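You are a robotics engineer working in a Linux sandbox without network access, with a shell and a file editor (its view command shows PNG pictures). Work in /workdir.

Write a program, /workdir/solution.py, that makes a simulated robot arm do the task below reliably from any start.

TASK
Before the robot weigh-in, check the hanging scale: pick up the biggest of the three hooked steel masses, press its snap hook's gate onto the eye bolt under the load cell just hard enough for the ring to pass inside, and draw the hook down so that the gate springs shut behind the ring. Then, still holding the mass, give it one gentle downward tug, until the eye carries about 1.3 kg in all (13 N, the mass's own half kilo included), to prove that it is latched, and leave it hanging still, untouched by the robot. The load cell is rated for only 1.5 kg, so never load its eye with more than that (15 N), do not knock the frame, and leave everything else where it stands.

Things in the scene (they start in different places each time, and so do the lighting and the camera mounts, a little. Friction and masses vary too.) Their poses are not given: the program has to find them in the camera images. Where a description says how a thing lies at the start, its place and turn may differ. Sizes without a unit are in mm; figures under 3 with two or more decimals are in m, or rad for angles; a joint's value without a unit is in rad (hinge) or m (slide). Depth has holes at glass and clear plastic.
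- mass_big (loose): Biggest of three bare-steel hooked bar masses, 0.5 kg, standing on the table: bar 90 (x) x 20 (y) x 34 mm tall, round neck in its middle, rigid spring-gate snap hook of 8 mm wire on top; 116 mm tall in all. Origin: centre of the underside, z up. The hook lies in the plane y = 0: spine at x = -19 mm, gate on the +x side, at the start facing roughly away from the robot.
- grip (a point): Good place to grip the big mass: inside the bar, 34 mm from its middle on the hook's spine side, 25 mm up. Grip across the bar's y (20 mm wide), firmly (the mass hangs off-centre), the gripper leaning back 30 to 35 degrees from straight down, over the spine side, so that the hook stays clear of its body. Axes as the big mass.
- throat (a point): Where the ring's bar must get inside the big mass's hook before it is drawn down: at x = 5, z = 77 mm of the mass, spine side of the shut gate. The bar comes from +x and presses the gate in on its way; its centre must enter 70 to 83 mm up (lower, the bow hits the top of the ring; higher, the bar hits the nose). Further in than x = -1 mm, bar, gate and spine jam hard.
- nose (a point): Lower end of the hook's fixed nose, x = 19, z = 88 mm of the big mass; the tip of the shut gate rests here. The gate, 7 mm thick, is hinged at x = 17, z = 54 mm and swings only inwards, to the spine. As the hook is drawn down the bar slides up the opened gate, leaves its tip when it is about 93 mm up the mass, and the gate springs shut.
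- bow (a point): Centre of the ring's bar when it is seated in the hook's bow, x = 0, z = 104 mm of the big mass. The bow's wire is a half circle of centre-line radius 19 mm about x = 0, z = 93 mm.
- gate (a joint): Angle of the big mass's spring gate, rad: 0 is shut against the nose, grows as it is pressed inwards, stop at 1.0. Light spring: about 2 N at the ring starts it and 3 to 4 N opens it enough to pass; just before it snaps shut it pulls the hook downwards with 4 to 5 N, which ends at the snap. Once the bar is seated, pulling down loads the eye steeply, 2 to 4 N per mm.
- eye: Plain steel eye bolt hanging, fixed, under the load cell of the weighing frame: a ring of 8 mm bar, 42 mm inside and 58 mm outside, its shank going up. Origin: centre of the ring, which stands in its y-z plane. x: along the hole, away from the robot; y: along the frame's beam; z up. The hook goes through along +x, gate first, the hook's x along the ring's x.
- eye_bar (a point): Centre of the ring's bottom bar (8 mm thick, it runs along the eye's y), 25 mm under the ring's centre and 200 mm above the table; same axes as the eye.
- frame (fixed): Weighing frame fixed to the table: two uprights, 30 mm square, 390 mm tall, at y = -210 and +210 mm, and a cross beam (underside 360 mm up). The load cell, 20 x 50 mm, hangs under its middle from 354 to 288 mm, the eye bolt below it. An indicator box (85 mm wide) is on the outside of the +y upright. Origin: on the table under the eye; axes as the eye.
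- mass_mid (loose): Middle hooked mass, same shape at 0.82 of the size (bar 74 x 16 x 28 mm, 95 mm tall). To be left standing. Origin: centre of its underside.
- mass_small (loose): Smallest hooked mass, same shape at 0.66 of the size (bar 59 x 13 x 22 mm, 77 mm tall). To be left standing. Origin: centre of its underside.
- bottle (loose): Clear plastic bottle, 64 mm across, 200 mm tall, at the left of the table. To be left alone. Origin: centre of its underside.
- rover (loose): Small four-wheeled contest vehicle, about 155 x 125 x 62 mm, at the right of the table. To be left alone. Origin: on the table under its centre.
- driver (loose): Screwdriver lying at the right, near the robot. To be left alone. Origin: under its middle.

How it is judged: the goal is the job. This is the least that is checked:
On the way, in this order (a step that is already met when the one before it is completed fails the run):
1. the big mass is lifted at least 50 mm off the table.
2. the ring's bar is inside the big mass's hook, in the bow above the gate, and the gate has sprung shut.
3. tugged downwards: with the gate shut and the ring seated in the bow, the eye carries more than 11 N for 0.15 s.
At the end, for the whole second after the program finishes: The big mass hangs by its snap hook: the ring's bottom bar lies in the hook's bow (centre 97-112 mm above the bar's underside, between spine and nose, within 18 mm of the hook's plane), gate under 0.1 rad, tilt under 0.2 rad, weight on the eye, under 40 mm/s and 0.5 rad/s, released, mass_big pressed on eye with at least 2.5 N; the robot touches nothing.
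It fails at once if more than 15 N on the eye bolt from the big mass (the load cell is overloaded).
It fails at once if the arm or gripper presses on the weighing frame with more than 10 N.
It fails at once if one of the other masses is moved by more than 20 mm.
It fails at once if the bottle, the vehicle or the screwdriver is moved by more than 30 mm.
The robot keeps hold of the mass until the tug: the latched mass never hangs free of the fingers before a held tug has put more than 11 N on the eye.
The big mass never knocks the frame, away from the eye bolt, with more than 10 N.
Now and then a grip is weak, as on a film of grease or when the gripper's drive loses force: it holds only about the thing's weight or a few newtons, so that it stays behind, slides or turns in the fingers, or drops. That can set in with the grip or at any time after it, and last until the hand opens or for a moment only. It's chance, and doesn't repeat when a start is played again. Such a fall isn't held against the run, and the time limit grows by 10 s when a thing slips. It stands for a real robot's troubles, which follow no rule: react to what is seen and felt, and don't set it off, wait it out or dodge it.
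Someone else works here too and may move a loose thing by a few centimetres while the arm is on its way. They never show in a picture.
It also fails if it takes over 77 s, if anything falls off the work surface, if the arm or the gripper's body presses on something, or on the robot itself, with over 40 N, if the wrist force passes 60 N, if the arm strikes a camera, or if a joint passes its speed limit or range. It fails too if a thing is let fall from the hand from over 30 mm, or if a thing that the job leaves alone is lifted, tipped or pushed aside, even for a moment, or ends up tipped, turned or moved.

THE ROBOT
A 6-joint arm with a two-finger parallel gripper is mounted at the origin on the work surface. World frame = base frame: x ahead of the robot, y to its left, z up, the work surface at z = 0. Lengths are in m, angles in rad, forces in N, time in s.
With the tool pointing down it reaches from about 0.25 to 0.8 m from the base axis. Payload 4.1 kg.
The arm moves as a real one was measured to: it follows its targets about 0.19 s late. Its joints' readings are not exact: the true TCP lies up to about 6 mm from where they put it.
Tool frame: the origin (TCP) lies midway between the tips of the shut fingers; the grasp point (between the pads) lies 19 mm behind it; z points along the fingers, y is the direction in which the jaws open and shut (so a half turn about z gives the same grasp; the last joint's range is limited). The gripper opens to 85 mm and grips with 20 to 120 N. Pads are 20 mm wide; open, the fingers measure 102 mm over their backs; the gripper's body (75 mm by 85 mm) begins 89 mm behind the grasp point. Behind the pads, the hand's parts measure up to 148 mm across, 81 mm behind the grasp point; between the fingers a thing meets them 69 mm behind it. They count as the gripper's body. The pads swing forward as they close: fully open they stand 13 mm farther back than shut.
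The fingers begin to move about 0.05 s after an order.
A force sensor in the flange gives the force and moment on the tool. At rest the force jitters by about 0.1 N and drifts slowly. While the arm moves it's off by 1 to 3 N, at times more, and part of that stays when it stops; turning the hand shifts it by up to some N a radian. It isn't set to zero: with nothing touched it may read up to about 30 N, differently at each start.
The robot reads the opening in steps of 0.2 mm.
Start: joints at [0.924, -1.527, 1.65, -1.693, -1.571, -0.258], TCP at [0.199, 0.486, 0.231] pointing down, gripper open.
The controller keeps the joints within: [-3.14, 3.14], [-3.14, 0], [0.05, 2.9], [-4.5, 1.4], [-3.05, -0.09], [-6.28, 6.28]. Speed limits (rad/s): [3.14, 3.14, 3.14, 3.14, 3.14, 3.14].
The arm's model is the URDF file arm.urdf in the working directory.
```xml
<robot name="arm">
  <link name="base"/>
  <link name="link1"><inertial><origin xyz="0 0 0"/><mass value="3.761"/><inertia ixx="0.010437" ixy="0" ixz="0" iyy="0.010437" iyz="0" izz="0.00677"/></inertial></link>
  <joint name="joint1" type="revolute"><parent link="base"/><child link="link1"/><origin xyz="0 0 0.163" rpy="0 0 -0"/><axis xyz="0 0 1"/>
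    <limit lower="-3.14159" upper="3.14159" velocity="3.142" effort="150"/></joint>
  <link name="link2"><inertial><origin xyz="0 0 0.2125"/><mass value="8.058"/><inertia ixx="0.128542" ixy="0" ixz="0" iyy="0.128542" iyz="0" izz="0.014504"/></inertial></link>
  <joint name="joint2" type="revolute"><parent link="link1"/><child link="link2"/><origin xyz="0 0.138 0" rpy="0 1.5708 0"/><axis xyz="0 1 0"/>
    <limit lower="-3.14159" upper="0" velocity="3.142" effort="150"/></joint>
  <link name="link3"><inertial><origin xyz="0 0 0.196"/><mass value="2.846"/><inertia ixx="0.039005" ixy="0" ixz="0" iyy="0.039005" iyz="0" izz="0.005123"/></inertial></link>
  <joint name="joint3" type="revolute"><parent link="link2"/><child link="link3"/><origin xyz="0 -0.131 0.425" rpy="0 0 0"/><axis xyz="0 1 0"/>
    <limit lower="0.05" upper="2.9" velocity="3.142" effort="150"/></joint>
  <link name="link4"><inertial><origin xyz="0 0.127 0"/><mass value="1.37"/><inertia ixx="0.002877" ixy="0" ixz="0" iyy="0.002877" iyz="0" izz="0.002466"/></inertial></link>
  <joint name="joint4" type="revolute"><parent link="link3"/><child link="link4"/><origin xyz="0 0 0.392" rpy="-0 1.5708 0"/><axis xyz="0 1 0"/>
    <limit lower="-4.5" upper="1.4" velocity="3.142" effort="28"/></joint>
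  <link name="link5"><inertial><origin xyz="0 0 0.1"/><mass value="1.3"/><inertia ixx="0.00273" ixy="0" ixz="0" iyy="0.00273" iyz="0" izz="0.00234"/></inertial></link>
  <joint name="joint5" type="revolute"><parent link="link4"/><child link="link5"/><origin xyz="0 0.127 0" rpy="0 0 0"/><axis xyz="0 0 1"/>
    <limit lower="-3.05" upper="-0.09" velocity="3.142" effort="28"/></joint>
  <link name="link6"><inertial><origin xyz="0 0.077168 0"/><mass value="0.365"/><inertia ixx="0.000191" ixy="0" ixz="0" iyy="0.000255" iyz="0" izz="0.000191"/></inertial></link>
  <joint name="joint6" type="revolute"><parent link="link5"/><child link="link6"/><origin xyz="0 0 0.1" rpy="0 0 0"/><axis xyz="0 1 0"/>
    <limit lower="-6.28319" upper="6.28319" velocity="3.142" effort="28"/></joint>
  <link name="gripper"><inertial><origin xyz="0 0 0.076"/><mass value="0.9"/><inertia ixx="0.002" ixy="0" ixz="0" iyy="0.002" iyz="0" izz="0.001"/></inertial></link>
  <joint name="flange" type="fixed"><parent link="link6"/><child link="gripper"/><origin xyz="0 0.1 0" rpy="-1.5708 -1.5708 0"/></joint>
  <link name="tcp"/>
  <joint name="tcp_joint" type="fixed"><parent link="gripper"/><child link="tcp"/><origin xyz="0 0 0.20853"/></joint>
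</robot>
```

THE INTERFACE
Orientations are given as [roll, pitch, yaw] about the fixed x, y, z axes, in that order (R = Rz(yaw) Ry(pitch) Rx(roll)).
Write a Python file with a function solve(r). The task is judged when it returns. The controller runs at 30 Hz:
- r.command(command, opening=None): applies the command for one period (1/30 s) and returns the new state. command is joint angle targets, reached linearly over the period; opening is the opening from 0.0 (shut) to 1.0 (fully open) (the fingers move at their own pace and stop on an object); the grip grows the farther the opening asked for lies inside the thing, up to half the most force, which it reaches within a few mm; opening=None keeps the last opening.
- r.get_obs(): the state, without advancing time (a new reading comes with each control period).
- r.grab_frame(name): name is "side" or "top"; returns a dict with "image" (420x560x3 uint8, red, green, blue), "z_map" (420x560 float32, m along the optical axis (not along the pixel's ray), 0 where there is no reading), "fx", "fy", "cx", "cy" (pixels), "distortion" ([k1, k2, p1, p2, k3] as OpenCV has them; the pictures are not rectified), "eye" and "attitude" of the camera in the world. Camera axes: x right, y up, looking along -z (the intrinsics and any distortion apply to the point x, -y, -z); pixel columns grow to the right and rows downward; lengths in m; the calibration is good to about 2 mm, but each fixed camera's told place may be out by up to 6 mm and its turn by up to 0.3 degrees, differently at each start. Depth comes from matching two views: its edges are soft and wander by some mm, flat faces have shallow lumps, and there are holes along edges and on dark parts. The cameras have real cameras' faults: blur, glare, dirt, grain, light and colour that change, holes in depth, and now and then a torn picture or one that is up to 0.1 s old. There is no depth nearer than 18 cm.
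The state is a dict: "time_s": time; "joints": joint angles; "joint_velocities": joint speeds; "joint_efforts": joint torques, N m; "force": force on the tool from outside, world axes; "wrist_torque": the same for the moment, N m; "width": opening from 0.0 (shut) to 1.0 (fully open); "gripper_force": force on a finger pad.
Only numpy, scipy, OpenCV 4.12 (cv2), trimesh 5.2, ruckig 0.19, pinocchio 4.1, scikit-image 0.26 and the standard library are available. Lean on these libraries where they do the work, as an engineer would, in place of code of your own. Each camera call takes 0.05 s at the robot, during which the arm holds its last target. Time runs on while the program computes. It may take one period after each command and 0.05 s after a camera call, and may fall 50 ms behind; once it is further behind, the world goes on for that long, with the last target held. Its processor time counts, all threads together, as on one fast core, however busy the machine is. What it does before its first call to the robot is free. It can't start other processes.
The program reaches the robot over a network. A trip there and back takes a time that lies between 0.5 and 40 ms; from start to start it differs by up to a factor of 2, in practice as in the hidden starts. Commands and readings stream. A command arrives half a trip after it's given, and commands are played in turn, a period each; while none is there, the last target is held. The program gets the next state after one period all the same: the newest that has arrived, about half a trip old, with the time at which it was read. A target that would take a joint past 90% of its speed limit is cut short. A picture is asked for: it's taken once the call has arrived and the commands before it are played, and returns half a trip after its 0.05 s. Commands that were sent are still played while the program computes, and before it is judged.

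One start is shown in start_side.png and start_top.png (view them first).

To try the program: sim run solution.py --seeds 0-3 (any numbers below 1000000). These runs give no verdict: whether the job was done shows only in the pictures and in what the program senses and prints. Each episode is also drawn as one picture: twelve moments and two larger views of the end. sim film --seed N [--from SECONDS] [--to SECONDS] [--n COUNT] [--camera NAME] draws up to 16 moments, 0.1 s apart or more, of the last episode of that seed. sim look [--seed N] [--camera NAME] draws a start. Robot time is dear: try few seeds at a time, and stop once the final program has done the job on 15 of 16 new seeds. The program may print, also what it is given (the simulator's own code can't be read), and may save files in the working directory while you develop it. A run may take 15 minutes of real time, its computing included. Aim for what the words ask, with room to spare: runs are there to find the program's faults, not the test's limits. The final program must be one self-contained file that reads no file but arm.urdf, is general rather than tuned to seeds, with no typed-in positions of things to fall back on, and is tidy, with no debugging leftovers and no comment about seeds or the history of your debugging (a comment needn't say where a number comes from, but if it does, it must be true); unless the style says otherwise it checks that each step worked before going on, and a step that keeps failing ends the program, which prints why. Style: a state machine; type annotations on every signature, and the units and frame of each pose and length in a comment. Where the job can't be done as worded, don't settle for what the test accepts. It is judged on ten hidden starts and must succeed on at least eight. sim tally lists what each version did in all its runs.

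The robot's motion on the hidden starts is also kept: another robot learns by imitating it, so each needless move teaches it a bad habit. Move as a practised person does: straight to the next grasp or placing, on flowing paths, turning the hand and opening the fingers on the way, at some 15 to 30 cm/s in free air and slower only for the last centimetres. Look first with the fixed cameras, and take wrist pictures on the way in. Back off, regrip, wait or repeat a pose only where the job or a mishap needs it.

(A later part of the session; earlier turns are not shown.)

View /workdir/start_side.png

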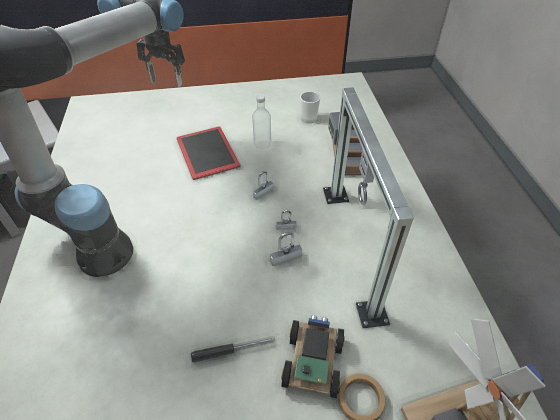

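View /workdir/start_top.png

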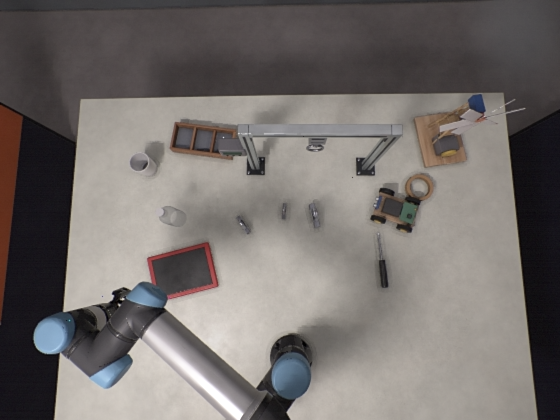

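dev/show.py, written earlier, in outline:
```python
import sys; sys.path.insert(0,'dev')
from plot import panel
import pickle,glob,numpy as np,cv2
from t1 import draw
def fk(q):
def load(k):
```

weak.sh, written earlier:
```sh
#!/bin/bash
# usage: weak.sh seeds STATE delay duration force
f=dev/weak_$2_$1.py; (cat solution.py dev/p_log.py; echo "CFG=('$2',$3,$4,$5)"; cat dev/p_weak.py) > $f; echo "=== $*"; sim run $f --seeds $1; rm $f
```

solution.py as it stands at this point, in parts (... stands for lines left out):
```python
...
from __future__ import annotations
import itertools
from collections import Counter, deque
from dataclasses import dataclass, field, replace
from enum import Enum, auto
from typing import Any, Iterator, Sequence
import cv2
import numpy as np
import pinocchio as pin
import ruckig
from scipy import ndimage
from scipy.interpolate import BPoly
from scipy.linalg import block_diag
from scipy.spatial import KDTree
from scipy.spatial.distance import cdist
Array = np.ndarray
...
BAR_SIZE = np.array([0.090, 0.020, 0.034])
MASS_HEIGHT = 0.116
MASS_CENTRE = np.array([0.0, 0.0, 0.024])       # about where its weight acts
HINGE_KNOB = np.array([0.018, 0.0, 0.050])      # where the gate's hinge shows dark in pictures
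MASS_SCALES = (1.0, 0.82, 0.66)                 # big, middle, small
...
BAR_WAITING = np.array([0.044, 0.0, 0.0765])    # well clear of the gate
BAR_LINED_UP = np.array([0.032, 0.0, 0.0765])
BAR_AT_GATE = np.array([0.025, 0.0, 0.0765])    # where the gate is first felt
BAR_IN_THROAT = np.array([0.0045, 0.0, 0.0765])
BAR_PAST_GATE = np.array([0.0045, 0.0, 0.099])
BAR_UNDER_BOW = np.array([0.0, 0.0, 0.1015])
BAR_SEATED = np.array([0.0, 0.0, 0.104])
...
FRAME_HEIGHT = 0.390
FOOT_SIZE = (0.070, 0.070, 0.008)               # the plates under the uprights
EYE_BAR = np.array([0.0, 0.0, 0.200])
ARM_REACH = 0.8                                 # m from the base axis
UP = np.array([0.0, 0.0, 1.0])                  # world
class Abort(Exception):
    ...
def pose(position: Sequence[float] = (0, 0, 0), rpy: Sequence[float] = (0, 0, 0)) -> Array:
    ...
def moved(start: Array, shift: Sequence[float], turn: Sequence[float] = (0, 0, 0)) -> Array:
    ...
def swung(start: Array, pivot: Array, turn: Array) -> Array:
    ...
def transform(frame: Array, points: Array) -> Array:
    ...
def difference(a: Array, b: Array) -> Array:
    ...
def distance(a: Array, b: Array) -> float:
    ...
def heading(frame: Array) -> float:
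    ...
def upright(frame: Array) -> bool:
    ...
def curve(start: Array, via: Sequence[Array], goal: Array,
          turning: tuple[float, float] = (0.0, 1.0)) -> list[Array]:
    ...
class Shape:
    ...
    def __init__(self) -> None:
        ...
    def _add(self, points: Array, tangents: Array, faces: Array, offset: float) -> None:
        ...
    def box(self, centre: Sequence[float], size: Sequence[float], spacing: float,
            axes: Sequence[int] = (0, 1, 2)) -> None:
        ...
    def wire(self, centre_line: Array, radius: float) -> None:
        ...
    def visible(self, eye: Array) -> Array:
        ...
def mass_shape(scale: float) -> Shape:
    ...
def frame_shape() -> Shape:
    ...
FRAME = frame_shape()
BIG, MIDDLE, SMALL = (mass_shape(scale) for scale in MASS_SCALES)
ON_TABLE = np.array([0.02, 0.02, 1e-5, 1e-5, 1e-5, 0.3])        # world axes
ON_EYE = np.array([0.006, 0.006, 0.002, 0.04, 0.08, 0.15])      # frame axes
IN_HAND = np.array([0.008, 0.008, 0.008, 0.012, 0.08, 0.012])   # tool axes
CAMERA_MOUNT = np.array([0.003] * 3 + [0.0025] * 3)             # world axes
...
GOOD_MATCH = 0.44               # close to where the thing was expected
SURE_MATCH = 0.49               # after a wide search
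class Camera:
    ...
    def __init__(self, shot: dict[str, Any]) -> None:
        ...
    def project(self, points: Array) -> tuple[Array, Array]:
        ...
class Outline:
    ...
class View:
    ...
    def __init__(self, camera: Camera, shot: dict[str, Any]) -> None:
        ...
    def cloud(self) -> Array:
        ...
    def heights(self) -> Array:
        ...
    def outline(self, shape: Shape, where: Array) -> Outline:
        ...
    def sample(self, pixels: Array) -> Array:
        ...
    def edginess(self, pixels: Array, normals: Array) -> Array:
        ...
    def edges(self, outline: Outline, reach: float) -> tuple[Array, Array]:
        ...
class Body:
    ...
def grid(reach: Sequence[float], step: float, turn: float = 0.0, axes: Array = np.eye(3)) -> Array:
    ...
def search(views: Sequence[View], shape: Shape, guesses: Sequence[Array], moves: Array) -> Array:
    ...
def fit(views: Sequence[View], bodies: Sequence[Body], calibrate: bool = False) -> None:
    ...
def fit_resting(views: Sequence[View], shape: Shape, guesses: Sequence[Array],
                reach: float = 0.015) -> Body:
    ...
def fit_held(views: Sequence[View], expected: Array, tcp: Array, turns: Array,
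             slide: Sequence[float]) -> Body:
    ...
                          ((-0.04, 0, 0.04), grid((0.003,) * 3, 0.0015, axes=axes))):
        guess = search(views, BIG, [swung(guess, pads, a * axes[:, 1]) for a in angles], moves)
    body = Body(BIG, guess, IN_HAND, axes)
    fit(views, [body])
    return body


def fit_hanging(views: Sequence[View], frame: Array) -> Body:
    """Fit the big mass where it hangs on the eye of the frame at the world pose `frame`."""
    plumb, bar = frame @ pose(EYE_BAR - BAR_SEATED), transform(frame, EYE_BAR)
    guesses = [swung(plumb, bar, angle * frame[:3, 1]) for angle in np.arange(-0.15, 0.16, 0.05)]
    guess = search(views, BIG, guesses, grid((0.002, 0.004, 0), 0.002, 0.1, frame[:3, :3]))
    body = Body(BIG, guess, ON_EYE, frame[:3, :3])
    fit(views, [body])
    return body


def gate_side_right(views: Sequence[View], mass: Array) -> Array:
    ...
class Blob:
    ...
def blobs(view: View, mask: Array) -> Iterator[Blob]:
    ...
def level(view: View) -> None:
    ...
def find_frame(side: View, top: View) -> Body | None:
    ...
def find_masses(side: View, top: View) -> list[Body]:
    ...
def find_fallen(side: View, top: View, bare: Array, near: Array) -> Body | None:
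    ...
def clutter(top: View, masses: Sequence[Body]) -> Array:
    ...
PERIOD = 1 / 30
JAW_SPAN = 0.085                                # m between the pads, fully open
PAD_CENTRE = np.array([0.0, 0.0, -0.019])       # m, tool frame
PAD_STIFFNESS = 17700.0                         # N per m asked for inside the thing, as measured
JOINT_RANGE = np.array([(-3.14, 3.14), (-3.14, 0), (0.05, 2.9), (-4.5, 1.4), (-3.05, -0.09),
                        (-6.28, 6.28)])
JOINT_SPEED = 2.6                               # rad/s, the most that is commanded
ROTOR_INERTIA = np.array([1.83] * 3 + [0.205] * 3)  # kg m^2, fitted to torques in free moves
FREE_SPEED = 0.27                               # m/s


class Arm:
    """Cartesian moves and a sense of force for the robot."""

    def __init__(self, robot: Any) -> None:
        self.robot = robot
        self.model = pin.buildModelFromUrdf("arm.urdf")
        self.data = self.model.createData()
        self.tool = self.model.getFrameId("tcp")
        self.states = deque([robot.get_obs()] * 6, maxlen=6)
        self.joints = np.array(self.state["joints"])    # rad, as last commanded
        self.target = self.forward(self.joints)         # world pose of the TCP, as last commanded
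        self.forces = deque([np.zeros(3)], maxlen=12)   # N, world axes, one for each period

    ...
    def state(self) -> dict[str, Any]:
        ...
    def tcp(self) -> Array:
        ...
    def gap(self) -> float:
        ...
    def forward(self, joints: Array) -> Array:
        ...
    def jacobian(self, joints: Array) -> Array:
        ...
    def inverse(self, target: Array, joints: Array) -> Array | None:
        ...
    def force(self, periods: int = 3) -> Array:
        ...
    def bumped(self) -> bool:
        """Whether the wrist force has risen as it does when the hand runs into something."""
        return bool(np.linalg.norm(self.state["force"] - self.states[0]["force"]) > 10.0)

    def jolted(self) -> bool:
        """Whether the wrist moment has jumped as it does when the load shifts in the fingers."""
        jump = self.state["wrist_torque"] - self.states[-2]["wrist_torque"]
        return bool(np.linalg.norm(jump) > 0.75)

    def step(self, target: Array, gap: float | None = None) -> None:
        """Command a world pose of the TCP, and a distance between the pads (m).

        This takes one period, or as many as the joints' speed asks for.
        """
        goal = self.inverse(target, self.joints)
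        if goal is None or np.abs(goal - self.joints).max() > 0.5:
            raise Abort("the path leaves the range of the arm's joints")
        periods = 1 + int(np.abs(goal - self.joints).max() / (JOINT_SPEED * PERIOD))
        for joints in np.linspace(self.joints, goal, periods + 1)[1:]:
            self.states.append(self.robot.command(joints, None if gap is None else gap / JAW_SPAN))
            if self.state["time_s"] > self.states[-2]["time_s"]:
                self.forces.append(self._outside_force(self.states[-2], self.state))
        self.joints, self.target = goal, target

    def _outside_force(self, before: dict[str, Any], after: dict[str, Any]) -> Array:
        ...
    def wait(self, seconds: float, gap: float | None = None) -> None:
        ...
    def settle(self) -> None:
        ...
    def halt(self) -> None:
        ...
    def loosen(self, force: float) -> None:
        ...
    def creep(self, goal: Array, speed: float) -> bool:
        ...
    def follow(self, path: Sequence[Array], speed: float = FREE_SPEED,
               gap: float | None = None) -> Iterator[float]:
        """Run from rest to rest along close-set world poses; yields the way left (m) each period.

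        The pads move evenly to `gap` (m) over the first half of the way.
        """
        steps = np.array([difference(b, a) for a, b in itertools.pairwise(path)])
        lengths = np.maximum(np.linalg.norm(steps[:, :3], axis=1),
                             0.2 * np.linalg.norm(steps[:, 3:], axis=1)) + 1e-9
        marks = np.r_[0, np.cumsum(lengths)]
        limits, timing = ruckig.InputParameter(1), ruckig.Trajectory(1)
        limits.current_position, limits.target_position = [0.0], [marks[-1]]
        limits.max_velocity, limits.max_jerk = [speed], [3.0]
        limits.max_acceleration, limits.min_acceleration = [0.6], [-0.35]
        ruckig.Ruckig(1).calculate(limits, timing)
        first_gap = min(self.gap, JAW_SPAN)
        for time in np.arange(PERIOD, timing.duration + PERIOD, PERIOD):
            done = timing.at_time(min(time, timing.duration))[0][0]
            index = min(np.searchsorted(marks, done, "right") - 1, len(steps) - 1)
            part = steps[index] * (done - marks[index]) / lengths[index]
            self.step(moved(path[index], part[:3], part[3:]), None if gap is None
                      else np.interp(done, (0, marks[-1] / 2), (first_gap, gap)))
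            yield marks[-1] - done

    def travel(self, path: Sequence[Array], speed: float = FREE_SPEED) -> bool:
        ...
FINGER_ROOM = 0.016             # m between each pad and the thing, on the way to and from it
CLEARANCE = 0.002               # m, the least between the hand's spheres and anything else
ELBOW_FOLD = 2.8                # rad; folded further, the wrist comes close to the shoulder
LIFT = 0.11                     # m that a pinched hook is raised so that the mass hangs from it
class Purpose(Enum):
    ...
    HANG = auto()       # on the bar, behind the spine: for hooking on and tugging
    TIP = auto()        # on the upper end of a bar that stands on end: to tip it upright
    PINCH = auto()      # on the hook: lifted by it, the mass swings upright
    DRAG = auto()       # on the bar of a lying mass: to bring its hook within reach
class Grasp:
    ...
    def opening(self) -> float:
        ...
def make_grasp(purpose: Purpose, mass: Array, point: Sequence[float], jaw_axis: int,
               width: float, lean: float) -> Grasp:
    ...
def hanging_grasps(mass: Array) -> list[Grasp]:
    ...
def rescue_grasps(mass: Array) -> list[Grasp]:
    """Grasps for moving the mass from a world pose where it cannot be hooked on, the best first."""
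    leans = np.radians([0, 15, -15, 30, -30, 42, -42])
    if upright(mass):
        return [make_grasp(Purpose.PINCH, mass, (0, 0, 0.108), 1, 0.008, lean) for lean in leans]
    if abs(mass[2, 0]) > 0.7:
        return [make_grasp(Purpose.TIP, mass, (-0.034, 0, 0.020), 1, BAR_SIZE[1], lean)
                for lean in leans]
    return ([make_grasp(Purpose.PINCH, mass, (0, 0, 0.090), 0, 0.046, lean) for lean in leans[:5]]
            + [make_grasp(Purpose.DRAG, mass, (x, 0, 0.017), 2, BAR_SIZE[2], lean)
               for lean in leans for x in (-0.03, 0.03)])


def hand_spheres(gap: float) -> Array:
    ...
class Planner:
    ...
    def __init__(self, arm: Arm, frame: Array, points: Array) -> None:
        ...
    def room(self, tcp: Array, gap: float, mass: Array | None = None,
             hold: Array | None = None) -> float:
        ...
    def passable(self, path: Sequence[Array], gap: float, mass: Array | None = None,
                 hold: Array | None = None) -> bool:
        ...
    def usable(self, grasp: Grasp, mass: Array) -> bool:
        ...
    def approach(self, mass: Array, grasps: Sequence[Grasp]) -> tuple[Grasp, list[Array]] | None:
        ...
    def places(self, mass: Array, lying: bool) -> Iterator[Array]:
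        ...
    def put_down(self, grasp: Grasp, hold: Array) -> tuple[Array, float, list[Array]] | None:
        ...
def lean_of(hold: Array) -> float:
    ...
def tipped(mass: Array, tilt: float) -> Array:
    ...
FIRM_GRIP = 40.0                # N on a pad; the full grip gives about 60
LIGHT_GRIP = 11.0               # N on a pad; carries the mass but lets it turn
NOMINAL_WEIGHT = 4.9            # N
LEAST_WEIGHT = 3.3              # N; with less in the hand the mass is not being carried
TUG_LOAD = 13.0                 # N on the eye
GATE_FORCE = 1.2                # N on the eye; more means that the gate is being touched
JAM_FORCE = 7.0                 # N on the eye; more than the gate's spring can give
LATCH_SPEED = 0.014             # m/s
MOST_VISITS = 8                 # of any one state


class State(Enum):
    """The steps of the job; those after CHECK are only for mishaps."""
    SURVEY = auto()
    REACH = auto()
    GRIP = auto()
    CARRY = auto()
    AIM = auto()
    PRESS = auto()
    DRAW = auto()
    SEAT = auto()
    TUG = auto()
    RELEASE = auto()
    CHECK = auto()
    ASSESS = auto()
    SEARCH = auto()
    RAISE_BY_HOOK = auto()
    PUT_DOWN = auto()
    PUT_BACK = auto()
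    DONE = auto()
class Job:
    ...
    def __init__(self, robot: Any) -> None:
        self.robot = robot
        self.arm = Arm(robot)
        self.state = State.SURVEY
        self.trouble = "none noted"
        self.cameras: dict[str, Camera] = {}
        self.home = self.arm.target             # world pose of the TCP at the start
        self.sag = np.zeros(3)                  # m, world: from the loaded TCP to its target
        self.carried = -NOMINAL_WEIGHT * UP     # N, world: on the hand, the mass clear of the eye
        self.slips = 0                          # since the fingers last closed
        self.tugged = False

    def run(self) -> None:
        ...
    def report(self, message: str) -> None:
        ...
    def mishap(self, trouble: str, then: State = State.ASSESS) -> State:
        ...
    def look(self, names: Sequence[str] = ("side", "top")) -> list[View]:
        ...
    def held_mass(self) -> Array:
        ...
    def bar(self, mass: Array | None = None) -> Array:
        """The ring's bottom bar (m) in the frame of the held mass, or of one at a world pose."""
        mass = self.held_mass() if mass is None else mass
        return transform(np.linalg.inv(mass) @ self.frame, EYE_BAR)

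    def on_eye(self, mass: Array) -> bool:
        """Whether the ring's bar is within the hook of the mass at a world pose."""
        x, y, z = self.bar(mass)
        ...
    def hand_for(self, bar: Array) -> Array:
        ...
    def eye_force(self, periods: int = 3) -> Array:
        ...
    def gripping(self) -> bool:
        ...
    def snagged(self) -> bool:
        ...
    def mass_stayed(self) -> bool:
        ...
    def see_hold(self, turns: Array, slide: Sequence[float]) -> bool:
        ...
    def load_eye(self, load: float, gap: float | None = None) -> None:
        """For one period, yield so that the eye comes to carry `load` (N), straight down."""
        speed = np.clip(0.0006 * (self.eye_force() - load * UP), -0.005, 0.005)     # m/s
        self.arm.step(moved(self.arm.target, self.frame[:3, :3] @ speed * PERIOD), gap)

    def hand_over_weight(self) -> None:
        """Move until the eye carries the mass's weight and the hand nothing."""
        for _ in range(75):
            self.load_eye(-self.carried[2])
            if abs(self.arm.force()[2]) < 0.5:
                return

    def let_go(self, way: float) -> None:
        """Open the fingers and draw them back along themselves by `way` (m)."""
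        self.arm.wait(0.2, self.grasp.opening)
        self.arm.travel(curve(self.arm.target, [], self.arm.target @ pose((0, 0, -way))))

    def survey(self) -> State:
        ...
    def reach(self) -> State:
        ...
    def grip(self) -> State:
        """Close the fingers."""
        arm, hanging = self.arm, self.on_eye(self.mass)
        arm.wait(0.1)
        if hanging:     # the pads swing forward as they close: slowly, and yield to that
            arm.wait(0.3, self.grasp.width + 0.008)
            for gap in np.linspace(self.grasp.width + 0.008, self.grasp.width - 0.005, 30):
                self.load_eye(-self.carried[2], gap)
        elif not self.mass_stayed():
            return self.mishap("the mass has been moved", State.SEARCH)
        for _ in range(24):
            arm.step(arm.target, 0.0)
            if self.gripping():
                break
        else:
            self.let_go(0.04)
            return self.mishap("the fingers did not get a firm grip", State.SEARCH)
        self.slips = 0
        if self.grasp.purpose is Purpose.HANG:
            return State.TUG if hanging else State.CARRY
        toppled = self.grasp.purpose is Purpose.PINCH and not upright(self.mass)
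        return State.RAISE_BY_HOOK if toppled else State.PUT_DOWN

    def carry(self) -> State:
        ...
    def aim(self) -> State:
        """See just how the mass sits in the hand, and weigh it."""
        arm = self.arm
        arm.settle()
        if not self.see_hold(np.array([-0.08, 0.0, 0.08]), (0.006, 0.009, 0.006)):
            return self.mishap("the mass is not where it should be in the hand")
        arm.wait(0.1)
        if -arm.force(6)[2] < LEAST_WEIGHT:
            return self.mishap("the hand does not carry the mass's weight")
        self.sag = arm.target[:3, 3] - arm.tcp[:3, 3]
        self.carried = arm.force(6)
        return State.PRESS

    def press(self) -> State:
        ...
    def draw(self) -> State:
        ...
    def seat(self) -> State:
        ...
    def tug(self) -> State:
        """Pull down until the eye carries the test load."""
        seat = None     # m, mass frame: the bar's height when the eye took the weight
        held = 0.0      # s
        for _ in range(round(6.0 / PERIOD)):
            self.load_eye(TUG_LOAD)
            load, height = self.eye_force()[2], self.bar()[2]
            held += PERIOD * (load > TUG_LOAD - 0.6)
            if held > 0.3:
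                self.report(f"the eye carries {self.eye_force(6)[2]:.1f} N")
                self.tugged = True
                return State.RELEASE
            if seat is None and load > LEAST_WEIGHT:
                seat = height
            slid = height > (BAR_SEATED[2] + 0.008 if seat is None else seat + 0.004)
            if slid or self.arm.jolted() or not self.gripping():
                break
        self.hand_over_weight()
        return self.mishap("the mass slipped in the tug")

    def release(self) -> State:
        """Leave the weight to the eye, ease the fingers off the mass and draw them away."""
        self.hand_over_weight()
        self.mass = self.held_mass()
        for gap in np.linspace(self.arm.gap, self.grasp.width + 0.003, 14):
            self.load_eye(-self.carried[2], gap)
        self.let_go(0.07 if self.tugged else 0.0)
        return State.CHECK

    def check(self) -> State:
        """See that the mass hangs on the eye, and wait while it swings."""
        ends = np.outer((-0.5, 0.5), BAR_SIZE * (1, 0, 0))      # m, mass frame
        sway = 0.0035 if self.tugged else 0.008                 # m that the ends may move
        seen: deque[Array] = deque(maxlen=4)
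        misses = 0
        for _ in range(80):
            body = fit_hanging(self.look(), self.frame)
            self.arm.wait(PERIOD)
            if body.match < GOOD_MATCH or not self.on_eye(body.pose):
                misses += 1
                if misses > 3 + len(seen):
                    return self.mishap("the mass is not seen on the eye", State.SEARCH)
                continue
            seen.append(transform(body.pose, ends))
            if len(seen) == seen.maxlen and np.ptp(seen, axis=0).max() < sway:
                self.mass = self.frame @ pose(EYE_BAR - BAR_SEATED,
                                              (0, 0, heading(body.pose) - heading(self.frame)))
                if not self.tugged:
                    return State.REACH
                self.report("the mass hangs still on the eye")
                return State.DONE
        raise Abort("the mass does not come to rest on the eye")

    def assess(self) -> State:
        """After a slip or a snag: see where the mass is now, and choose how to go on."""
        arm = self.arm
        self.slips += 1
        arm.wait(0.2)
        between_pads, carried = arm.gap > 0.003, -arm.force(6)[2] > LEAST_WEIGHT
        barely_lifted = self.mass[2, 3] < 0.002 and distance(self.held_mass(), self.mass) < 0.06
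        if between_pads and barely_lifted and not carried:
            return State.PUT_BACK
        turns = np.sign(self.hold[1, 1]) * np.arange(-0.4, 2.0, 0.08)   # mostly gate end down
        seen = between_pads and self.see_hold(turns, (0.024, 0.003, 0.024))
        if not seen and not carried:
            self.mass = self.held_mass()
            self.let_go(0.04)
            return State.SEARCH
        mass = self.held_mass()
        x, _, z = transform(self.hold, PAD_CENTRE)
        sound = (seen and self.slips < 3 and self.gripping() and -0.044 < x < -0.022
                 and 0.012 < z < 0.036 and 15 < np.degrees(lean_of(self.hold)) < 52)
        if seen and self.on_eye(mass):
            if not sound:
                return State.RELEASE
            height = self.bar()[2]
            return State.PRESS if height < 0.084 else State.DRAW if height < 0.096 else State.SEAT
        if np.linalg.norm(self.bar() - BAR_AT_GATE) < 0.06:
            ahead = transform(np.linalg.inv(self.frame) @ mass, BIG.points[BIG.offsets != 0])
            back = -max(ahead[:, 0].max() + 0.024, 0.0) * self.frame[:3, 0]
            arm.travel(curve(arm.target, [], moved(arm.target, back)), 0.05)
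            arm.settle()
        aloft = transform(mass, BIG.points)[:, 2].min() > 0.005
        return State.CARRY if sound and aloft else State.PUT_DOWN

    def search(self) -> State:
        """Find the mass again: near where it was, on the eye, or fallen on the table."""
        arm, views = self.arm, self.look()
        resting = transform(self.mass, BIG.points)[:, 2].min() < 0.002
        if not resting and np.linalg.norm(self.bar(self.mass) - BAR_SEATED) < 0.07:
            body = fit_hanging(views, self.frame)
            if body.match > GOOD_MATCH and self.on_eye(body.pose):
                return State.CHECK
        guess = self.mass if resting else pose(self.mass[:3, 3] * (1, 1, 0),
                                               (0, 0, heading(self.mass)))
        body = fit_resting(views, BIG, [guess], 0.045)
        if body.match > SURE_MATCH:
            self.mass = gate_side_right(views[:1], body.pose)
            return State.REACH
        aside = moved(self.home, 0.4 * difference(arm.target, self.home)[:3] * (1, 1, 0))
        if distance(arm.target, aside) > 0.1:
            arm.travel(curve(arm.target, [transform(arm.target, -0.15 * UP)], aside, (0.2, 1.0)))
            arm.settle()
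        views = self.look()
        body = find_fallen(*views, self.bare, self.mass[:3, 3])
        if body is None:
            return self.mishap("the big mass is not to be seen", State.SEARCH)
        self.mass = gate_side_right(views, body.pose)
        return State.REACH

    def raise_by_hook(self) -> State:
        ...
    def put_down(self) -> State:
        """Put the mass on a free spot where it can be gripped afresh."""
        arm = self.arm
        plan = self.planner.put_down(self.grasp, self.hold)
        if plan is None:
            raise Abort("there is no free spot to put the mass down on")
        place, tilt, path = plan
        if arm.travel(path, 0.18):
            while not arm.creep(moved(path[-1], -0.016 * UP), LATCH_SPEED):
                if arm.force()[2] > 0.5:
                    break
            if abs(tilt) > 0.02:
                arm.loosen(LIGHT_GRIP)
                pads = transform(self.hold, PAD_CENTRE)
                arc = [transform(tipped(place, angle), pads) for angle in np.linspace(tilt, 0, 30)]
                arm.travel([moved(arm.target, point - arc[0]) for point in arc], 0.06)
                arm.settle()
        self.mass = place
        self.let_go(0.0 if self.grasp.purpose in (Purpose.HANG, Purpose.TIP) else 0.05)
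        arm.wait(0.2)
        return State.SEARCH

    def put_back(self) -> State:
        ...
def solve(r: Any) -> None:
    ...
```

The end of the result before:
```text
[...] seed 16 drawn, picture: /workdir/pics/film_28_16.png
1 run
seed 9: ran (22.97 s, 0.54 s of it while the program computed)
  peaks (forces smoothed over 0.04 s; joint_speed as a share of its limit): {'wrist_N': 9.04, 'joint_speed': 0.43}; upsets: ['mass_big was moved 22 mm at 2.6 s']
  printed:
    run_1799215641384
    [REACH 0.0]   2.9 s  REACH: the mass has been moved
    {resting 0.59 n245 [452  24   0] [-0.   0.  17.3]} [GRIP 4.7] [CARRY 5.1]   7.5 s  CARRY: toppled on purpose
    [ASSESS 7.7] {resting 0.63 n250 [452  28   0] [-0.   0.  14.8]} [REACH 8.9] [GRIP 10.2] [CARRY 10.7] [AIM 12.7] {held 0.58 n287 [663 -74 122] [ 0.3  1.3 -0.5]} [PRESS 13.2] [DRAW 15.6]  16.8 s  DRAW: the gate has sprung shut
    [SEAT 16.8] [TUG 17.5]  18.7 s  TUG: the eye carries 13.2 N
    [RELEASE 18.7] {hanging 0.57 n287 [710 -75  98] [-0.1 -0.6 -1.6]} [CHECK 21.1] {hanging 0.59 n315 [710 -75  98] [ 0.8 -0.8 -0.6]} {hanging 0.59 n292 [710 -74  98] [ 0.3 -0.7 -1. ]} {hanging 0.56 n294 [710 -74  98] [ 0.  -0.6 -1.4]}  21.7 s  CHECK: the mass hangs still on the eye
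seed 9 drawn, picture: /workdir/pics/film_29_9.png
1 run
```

```bash
cd /workdir; python3 dev/show.py 613226 14 21; cp dev/v0.png dev/a0.png;  python3 dev/show.py 551451 3 28; python3 -c "
import cv2,numpy as np
cv2.imwrite('dev/a0.png',np.vstack([cv2.imread('dev/a0.png'),cv2.imread('dev/v0.png')]))"; sim film --seed 16 --from 15 --to 20 --n 12
```

View /workdir/dev/a0.png

```text
q range [-0.3948 -1.5838  1.5781 -3.6347 -1.571  -0.4953] [-0.0617 -1.2668  2.6726 -1.5654 -1.2891 -0.2361]
q range [-0.3329 -1.629   1.975  -3.2705 -1.5273 -0.4854] [ 0.0762 -1.2871  2.4764 -2.702  -1.2844 -0.0699]
picture: /workdir/pics/part_0_16.png
```

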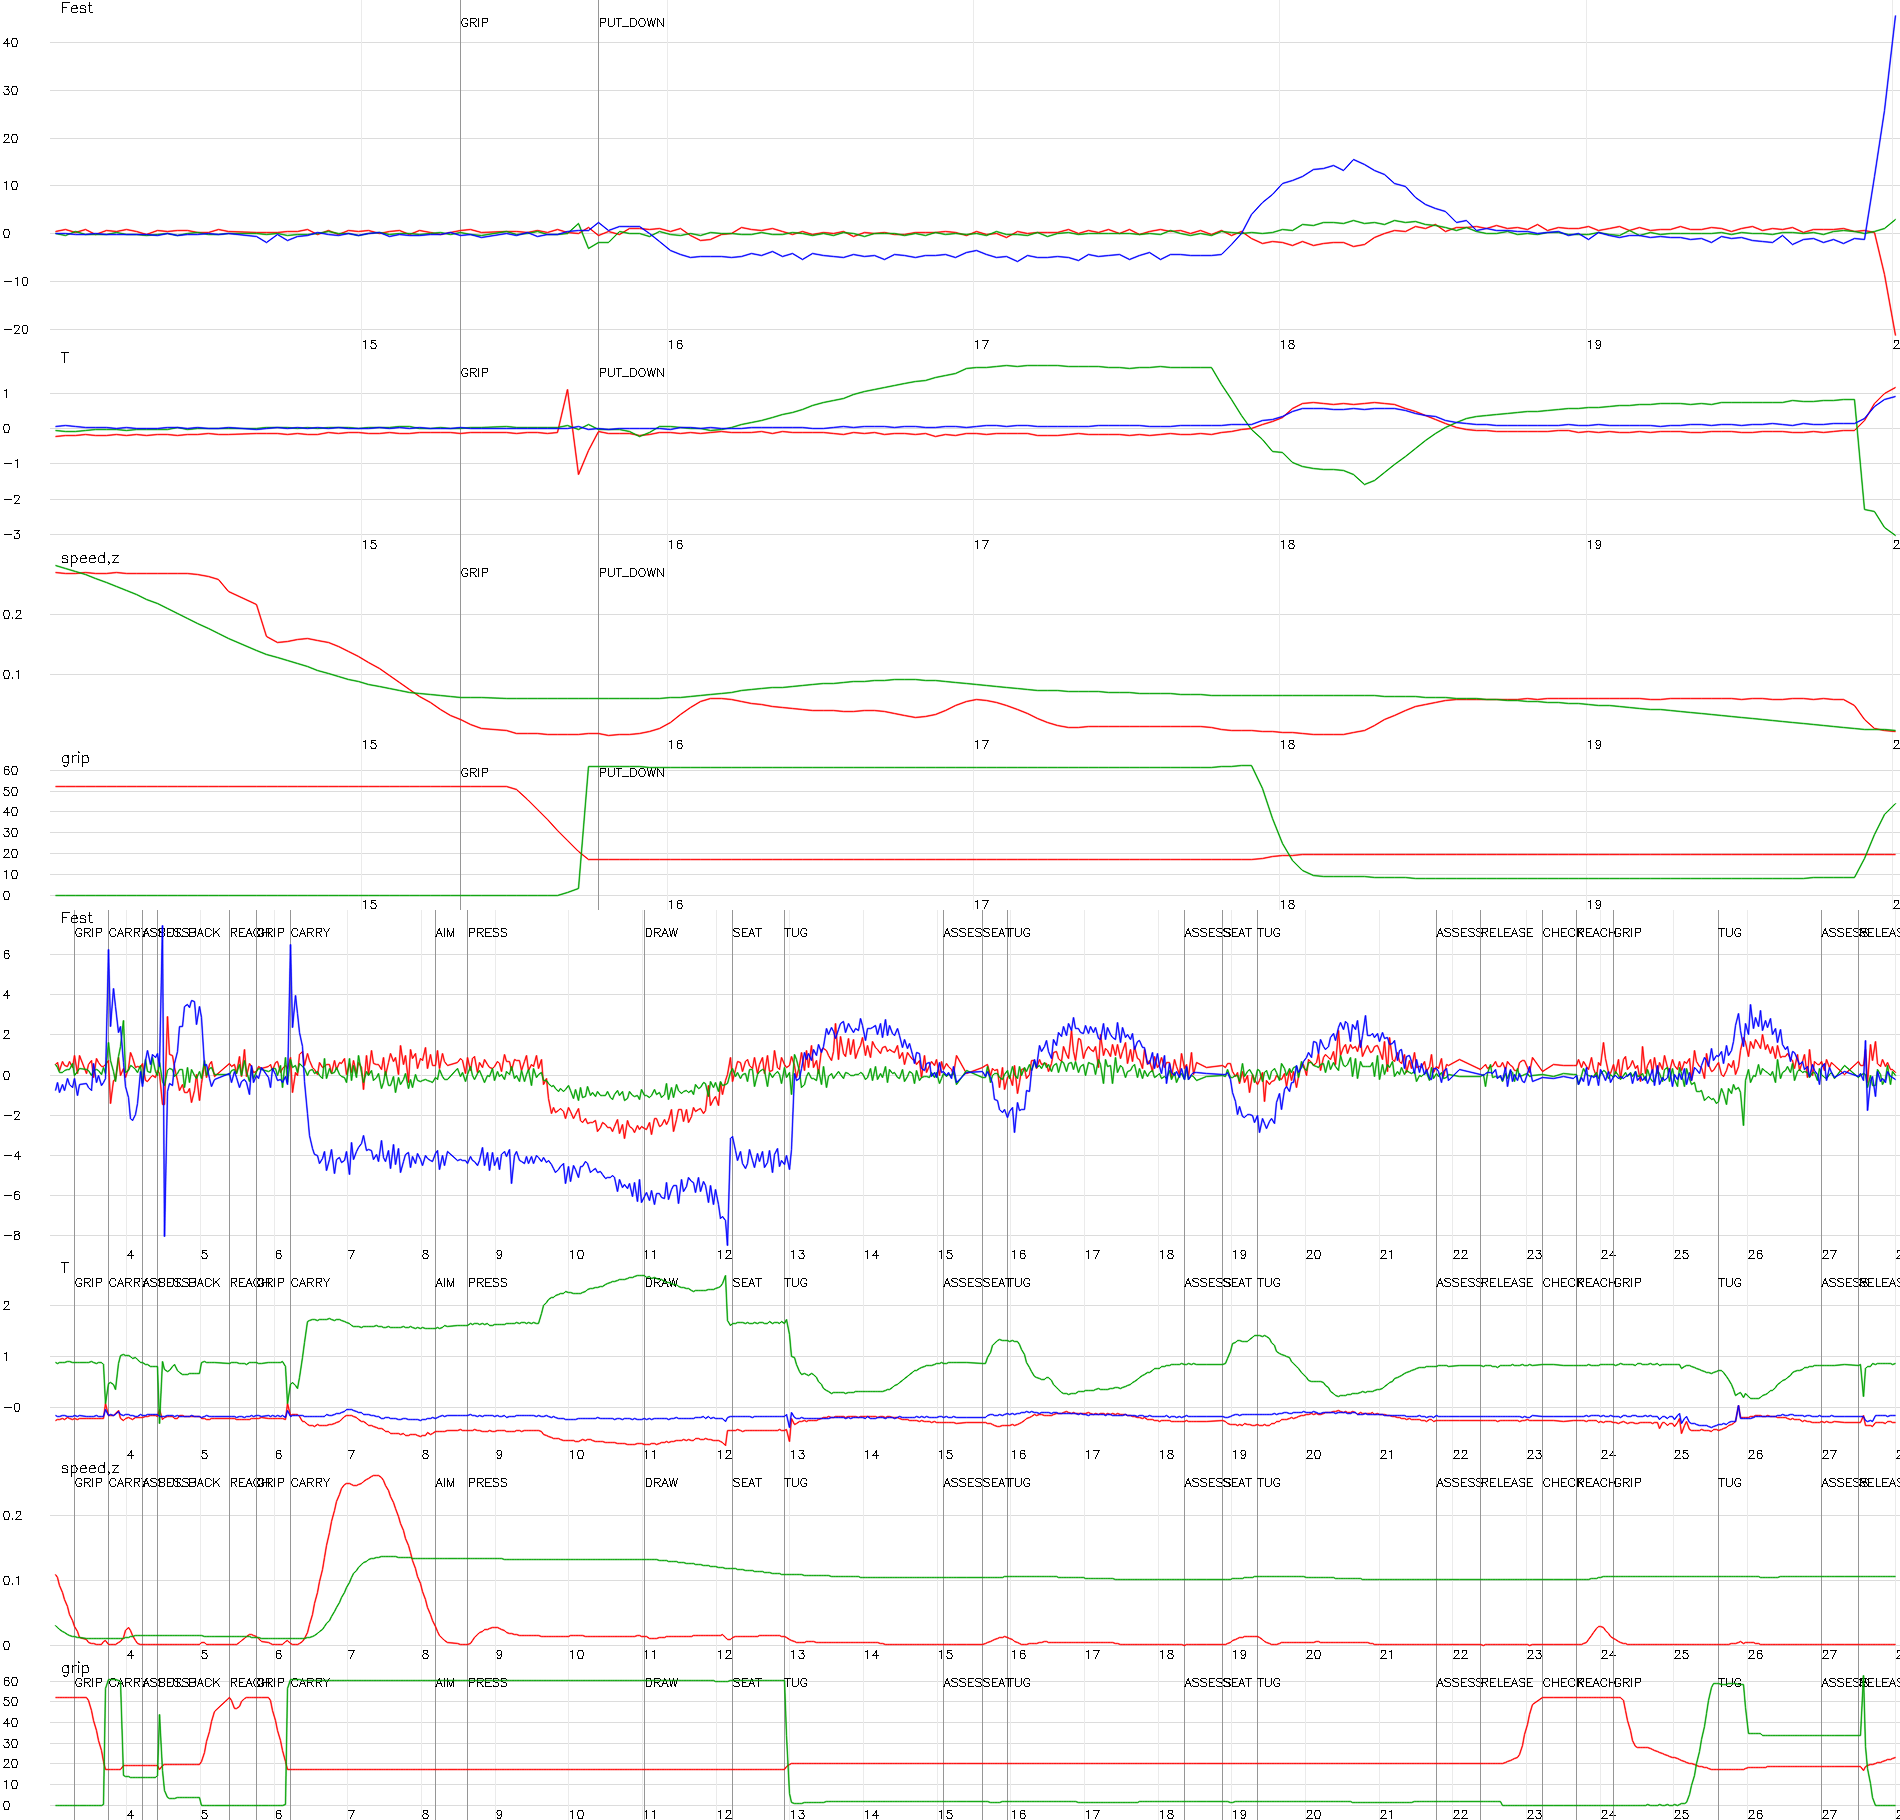

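```bash
cd /workdir; python3 - <<'E'
exec(open('/workdir/dev/ed.py').read())
# arm
rep("""        return bool(np.linalg.norm(self.state["force"] - self.states[0]["force"]) > 10.0)""",
"""        rise = self.state["force"] - self.states[0]["force"]
        return bool(np.linalg.norm(rise) > BUMP and np.linalg.norm(self.force(1)) > BUMP)""")
rep('''"""Whether the wrist force has risen as it does when the hand runs into something."""''','''"""Whether both wrist sensor and joint torques say that the hand has run into something."""''')
rep("    return bool(np.linalg.norm(jump) > 0.75)","    return bool(np.linalg.norm(jump) > JOLT)")
rep("FREE_SPEED = 0.27                               # m/s\n","""FREE_SPEED = 0.27                               # m/s
BUMP = 8.0                                      # N
JOLT = 0.75                                     # N m in one period
""")
rep("        self.forces = deque([np.zeros(3)]","        self.asked_gap = JAW_SPAN                       # m between the pads, as last commanded\n        self.forces = deque([np.zeros(3)]")
rep("""        for joints in np.linspace(self.joints, goal, periods + 1)[1:]:
            self.states.append(self.robot.command(joints, None if gap is None else gap / JAW_SPAN))
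""","""        self.asked_gap = self.asked_gap if gap is None else gap
        for joints in np.linspace(self.joints, goal, periods + 1)[1:]:
            self.states.append(self.robot.command(joints, self.asked_gap / JAW_SPAN))
""")
rep("first_gap = min(self.gap, JAW_SPAN)","first_gap = self.asked_gap")
# hanging
rep('''def fit_hanging(views: Sequence[View], frame: Array) -> Body:
    """Fit the big mass where it hangs on the eye of the frame at the world pose `frame`."""''','''def fit_hanging(views: Sequence[View], frame: Array, swing: float) -> Body:
    """Fit the big mass on the eye, within `swing` (rad) of plumb, given the frame's world pose."""''')
rep("for angle in np.arange(-0.15, 0.16, 0.05)]","for angle in np.arange(-swing, swing, 0.05)]")
rep("        for _ in range(75):\n            self.load_eye","        for _ in range(round(8.0 / PERIOD)):\n            self.load_eye")
rep("    def let_go(self",'''    def squeeze(self, gaps: Array) -> None:
        """Take the pads through `gaps` (m), one a period, leaving the mass's weight on the eye.

        The pads swing forward as they close, and the hand has to yield to that.
        """
        for gap in gaps:
            self.load_eye(-self.carried[2], gap)

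    def let_go(self''')
between("        arm.wait(0.1)\n        if hanging:","        toppled = ",'''        width = self.grasp.width
        arm.wait(0.1)
        if hanging:
            arm.wait(0.3, width + 0.008)
            self.squeeze(np.linspace(width + 0.008, width - 0.005, 30))
        elif not self.mass_stayed():
            return self.mishap("the mass has been moved", State.SEARCH)
        for _ in range(round(0.6 / PERIOD)):
            arm.step(arm.target, 0.0)
            if self.gripping():
                break
        else:
            self.let_go(0.0)
            return self.mishap("the fingers did not get a firm grip", State.SEARCH)
        self.slips = self.failed_tugs = 0
        if hanging:
            self.see_hold(np.arange(-0.4, 0.41, 0.08), (0.012, 0.006, 0.012))
            return State.SEAT
        if self.grasp.purpose is Purpose.HANG:
            return State.CARRY
''')
rep("        self.slips = 0                          # since the fingers last closed\n","        self.slips = 0                          # since the fingers last closed\n        self.failed_tugs = 0                    # likewise\n")
rep("""        return self.mishap("the mass slipped in the tug")
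""","""        self.failed_tugs += 1
        return self.mishap("the mass slipped in the tug",
                           State.ASSESS if self.failed_tugs < 2 else State.RELEASE)
""")
between("    def release(self)","    def assess(self)",'''    def release(self) -> State:
        """Leave the weight to the eye and ease the fingers off; grip afresh if not yet tugged."""
        self.hand_over_weight()
        self.squeeze(np.linspace(self.arm.gap, self.grasp.width + 0.003, 14))
        self.mass = self.frame @ pose(EYE_BAR - BAR_SEATED)
        self.let_go(0.07 if self.tugged else 0.0)
        return State.CHECK if self.tugged else State.REACH

    def check(self) -> State:
        """See that the mass hangs on the eye, and wait while it swings."""
        ends = np.outer((-0.5, 0.5), BAR_SIZE * (1, 0, 0))      # m, mass frame
        seen: deque[Array] = deque(maxlen=4)                    # m, world: those ends
        misses = 0
        for _ in range(150):
            body = fit_hanging(self.look(), self.frame, 0.2)
            self.arm.wait(PERIOD)
            if body.match > GOOD_MATCH and self.on_eye(body.pose):
                misses = 0
                seen.append(transform(body.pose, ends))
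            elif (misses := misses + 1) > 5:
                return self.mishap("the mass is not seen on the eye", State.SEARCH)
            if len(seen) == seen.maxlen and np.ptp(seen, axis=0).max() < STILL:
                self.report("the mass hangs still on the eye")
                return State.DONE
        raise Abort("the mass does not come to rest on the eye")

''')
rep("MOST_VISITS = 8 ","STILL = 0.0035                  # m that the ends of a bar that hangs still may seem to move\nMOST_VISITS = 8 ")
rep("""        mass = self.held_mass()
        x, _, z = transform""","""        mass = self.held_mass()
        if seen and self.on_eye(mass) and not carried:
            # The eye bears the weight: renew the grip, without the pads leaving the bar.
            light = self.grasp.width - LIGHT_GRIP / PAD_STIFFNESS
            self.squeeze(np.r_[np.full(6, light), np.linspace(light, light - 0.005, 12), 0, 0])
        x, _, z = transform""")
rep("""            body = fit_hanging(views, self.frame)
            if body.match > GOOD_MATCH and self.on_eye(body.pose):
                return State.CHECK
""","""            body = fit_hanging(views, self.frame, 0.7)
            if body.match > GOOD_MATCH and self.on_eye(body.pose):
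                self.mass = self.frame @ pose(EYE_BAR - BAR_SEATED)
                return State.CHECK if self.tugged else State.REACH
""")
rep("""        self.mass = gate_side_right(views, body.pose)
""","""        self.mass = gate_side_right(views, body.pose)
""")
rep("""        self.sag = arm.target[:3, 3] - arm.tcp[:3, 3]
""","""        self.tugged = False
        self.sag = arm.target[:3, 3] - arm.tcp[:3, 3]
""")
between("            while not arm.creep(moved(path[-1], -0.016","        self.mass = place\n",'''            below = moved(path[-1], -0.016 * UP)
            while not arm.creep(below, 0.01) and -arm.force()[2] > LEAST_WEIGHT / 2:
                pass
            arm.halt()
            if abs(tilt) > 0.02:
                arm.loosen(LIGHT_GRIP)
                pads = transform(self.hold, PAD_CENTRE)
                arc = [transform(tipped(place, angle), pads) for angle in np.linspace(tilt, 0, 30)]
                path = [moved(arm.target, point - arc[0]) for point in arc]
                arm.travel(path[:1] + [tcp for tcp in path if tcp[2, 3] > 0.012] + path[:0], 0.05)
                arm.settle()
''')
rep("""                path = [moved(arm.target, point - arc[0]) for point in arc]
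                arm.travel(path[:1] + [tcp for tcp in path if tcp[2, 3] > 0.012] + path[:0], 0.05)
""","""                path = np.array([moved(arm.target, point - arc[0]) for point in arc])
                path[1:, 2, 3] = np.maximum(path[1:, 2, 3], 0.012)      # fingertips off the table
                arm.travel(path, 0.05)
""")
rep("(-0.034, 0, 0.020), 1","(-0.034, 0, 0.022), 1")
rep("(3)" if False else "0.0006 * (self.eye_force()","0.00055 * (self.eye_force()")
E
cat > dev/peak.py <<'E'
import sys; sys.path.insert(0,'dev')
from show import *
for fn in sorted(glob.glob('data/run*'))[int(sys.argv[1]):]:
    D=pickle.load(open(fn,'rb')); L=[l for l in D['log'] if 'carried' in l]
    i=[k for k,l in enumerate(L) if l['tag'] in('PRESS','DRAW','SEAT','TUG','RELEASE')]
    if not i: continue
    e=np.array([l['est']-l['carried'] for l in L]); e=ndimage.uniform_filter1d(e,5,axis=0)[i]; n=np.linalg.norm(e,axis=1)
    w=np.array([l['force'] for l in L])[i]; w=ndimage.uniform_filter1d(w,5,axis=0)
    k=n.argmax(); tg=np.array([L[x]['tag'] for x in i]); s=np.where(tg=='SEAT')[0]
    print(fn[-10:-4],'peak %.2f'%n.max(),'t>11: %.2f'%((e[:,2]>11).sum()/30),'W %.2f'%-L[i[k]]['carried'][2],'wrist %.2f'%(w[k,2]-w[s[3:10],2].mean() if len(s)>9 else np.nan))
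E
python3 dev/peak.py 0
topple(){ (cat solution.py dev/p_log.py; echo "ROLL,YAW=$2,$3"; cat dev/p_topple.py) > dev/top_$1.py; sim run dev/top_$1.py --seeds $1; }
dev/weak.sh 16 CARRY 1.3 99 3; topple 9 0.7 0; dev/weak.sh 17 PRESS 1.8 99 2
```

```text
180912 peak 13.37 t>11: 0.77 W 5.53 wrist 13.07
181054 peak 13.44 t>11: 0.73 W 4.71 wrist 13.31
181067 peak 13.29 t>11: 0.80 W 5.96 wrist 13.04
259617 peak 13.29 t>11: 0.77 W 4.22 wrist 13.34
329750 peak 13.28 t>11: 0.80 W 4.21 wrist 12.94
356175 peak 13.69 t>11: 0.73 W 5.14 wrist 13.57
478353 peak 13.48 t>11: 0.73 W 4.47 wrist 13.86
519202 peak 13.40 t>11: 0.77 W 6.16 wrist 13.34
551451 peak 13.23 t>11: 0.77 W 4.19 wrist 13.22
641384 peak 13.26 t>11: 0.77 W 5.87 wrist 13.79
=== 16 CARRY 1.3 99 3
seed 16: ran (34.48 s, 1.52 s of it while the program computed)
  peaks (forces smoothed over 0.04 s; joint_speed as a share of its limit): {'wrist_N': 11.72, 'joint_speed': 0.44}; upsets: ['mass_big was moved 20 mm at 2.4 s']
  printed:
    run_1799215760149
    [REACH 0.0]   3.0 s  REACH: the mass has been moved
    {resting 0.65 n249 [526  -5   0] [ 0.  -0.  14.9]} [GRIP 4.8] [CARRY 5.3]   6.7 s  CARRY: the mass slipped on the way
    [ASSESS 6.9] {held 0.37 n243 [530  32 115] [ 0.2 29.8  5.6]} {held 0.39 n241 [525  25 125] [ 0.2 26.1  5.2]} {hanging 0.27 n293 [563  39 118] [-0.1 36.6 11.3]} {resting 0.32 n235 [552  33   0] [ 0.  -0.   0.7]} [SEARCH 8.9] {resting 0.31 n228 [552  31   0] [ 0.  -0.  -3.2]} {resting 0.29 n272 [520  52  10] [90.   0.  87.3]} {resting 0.36 n251 [508  32  45] [101.8  90.  103.1]} {resting 0.65 n291 [522  30  54] [ 180.    71.1 -177.5]} [REACH 11.6] [GRIP 14.7] [PUT_DOWN 15.2] {resting 0.63 n230 [504  26   0] [ 0.  -0.   2.1]} [REACH 20.8] [GRIP 21.7] [CARRY 22.1] [AIM 23.6] {held 0.59 n254 [578  35 122] [-0.1  0.9  5.6]} [PRESS 24.1] [DRAW 26.6]  27.9 s  DRAW: the gate has sprung shut
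    [SEAT 27.9] [TUG 28.5]  30.1 s  TUG: the eye carries 13.2 N
    [RELEASE 30.1] {hanging 0.58 n217 [623  39  97] [-1.4  0.5  7.1]} [CHECK 32.6] {hanging 0.61 n221 [622  40  97] [-0.8  0.4  6.4]} {hanging 0.62 n223 [622  40  97] [-0.9  0.6  6. ]} {hanging 0.60 n220 [623  40  97] [-1.2  0.1  6.7]}  33.2 s  CHECK: the mass hangs still on the eye
seed 16 drawn, picture: /workdir/pics/film_30_16.png
1 run
seed 9: ran (37.85 s, 0.72 s of it while the program computed)
  peaks (forces smoothed over 0.04 s; joint_speed as a share of its limit): {'wrist_N': 23.86, 'joint_speed': 0.39}; upsets: ['mass_big was moved 22 mm at 2.6 s']
  printed:
    run_1799215814025
    [REACH 0.0]   2.9 s  REACH: the mass has been moved
    {resting 0.60 n243 [452  24   0] [-0.   0.  17.3]} [GRIP 4.6] [CARRY 5.1]   9.5 s  CARRY: toppled on purpose
    [ASSESS 9.8] {resting 0.34 n240 [ 598 -129    0] [-0.  -0.  -1.3]} [SEARCH 11.0] {resting 0.32 n296 [ 615 -117    0] [ -0.   -0.  -49.8]} {resting 0.65 n284 [639 -75  10] [ 90.   0. -10.]} [REACH 14.0] [GRIP 17.4] [RAISE_BY_HOOK 17.9]  19.9 s  RAISE_BY_HOOK: the hook slipped from the fingers
    {resting 0.62 n142 [637 -74  10] [90.   0.  -7.6]} [REACH 20.1] [GRIP 20.7] [RAISE_BY_HOOK 21.2]  23.2 s  RAISE_BY_HOOK: the hook slipped from the fingers
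    {resting 0.63 n141 [635 -73  10] [90.   0.  -4.8]} [REACH 23.4] [GRIP 24.0] [RAISE_BY_HOOK 24.5]  26.5 s  RAISE_BY_HOOK: the hook slipped from the fingers
    {resting 0.64 n169 [635 -72  10] [90.   0.  -3.3]} [REACH 26.7] [GRIP 27.2] [RAISE_BY_HOOK 27.7]  29.7 s  RAISE_BY_HOOK: the hook slipped from the fingers
    {resting 0.63 n154 [630 -70  10] [90.   0.  -1.2]} [REACH 29.9] [GRIP 30.5] [RAISE_BY_HOOK 31.0]  33.0 s  RAISE_BY_HOOK: the hook slipped from the fingers
    {resting 0.59 n161 [630 -69  10] [90.   0.  -2.1]} [REACH 33.2] [GRIP 33.7] [RAISE_BY_HOOK 34.1]  36.1 s  RAISE_BY_HOOK: the hook slipped from the fingers
    {resting 0.63 n167 [630 -69  10] [90.   0.  -0.3]} stopped REACH keeps failing; last trouble: the hook slipped from the fingers
seed 9 drawn, picture: /workdir/pics/film_31_9.png
1 run
=== 17 PRESS 1.8 99 2
seed 17: stopped at 12.63 s: the force at the wrist passed 60 N (12.63 s, 0.78 s of it while the program computed)
  peaks (forces smoothed over 0.04 s; joint_speed as a share of its limit): {'wrist_N': 68.5, 'joint_speed': 0.35}
  printed:
    run_1799215868023
    [REACH 0.0] [GRIP 4.2] [CARRY 4.7] [AIM 6.3] {held 0.61 n295 [600 -47 122] [ 0.2  0.9 -3.3]} [PRESS 6.8]   9.0 s  PRESS: the mass slipped at the eye
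    [ASSESS 9.2] {held 0.47 n271 [621 -46 141] [-0.1  3.6 -2.8]} {held 0.49 n264 [623 -46 139] [ 0.2  1.7 -2.6]} [PUT_DOWN 11.0] 
seed 17 drawn, picture: /workdir/pics/film_32_17.png
1 run
```

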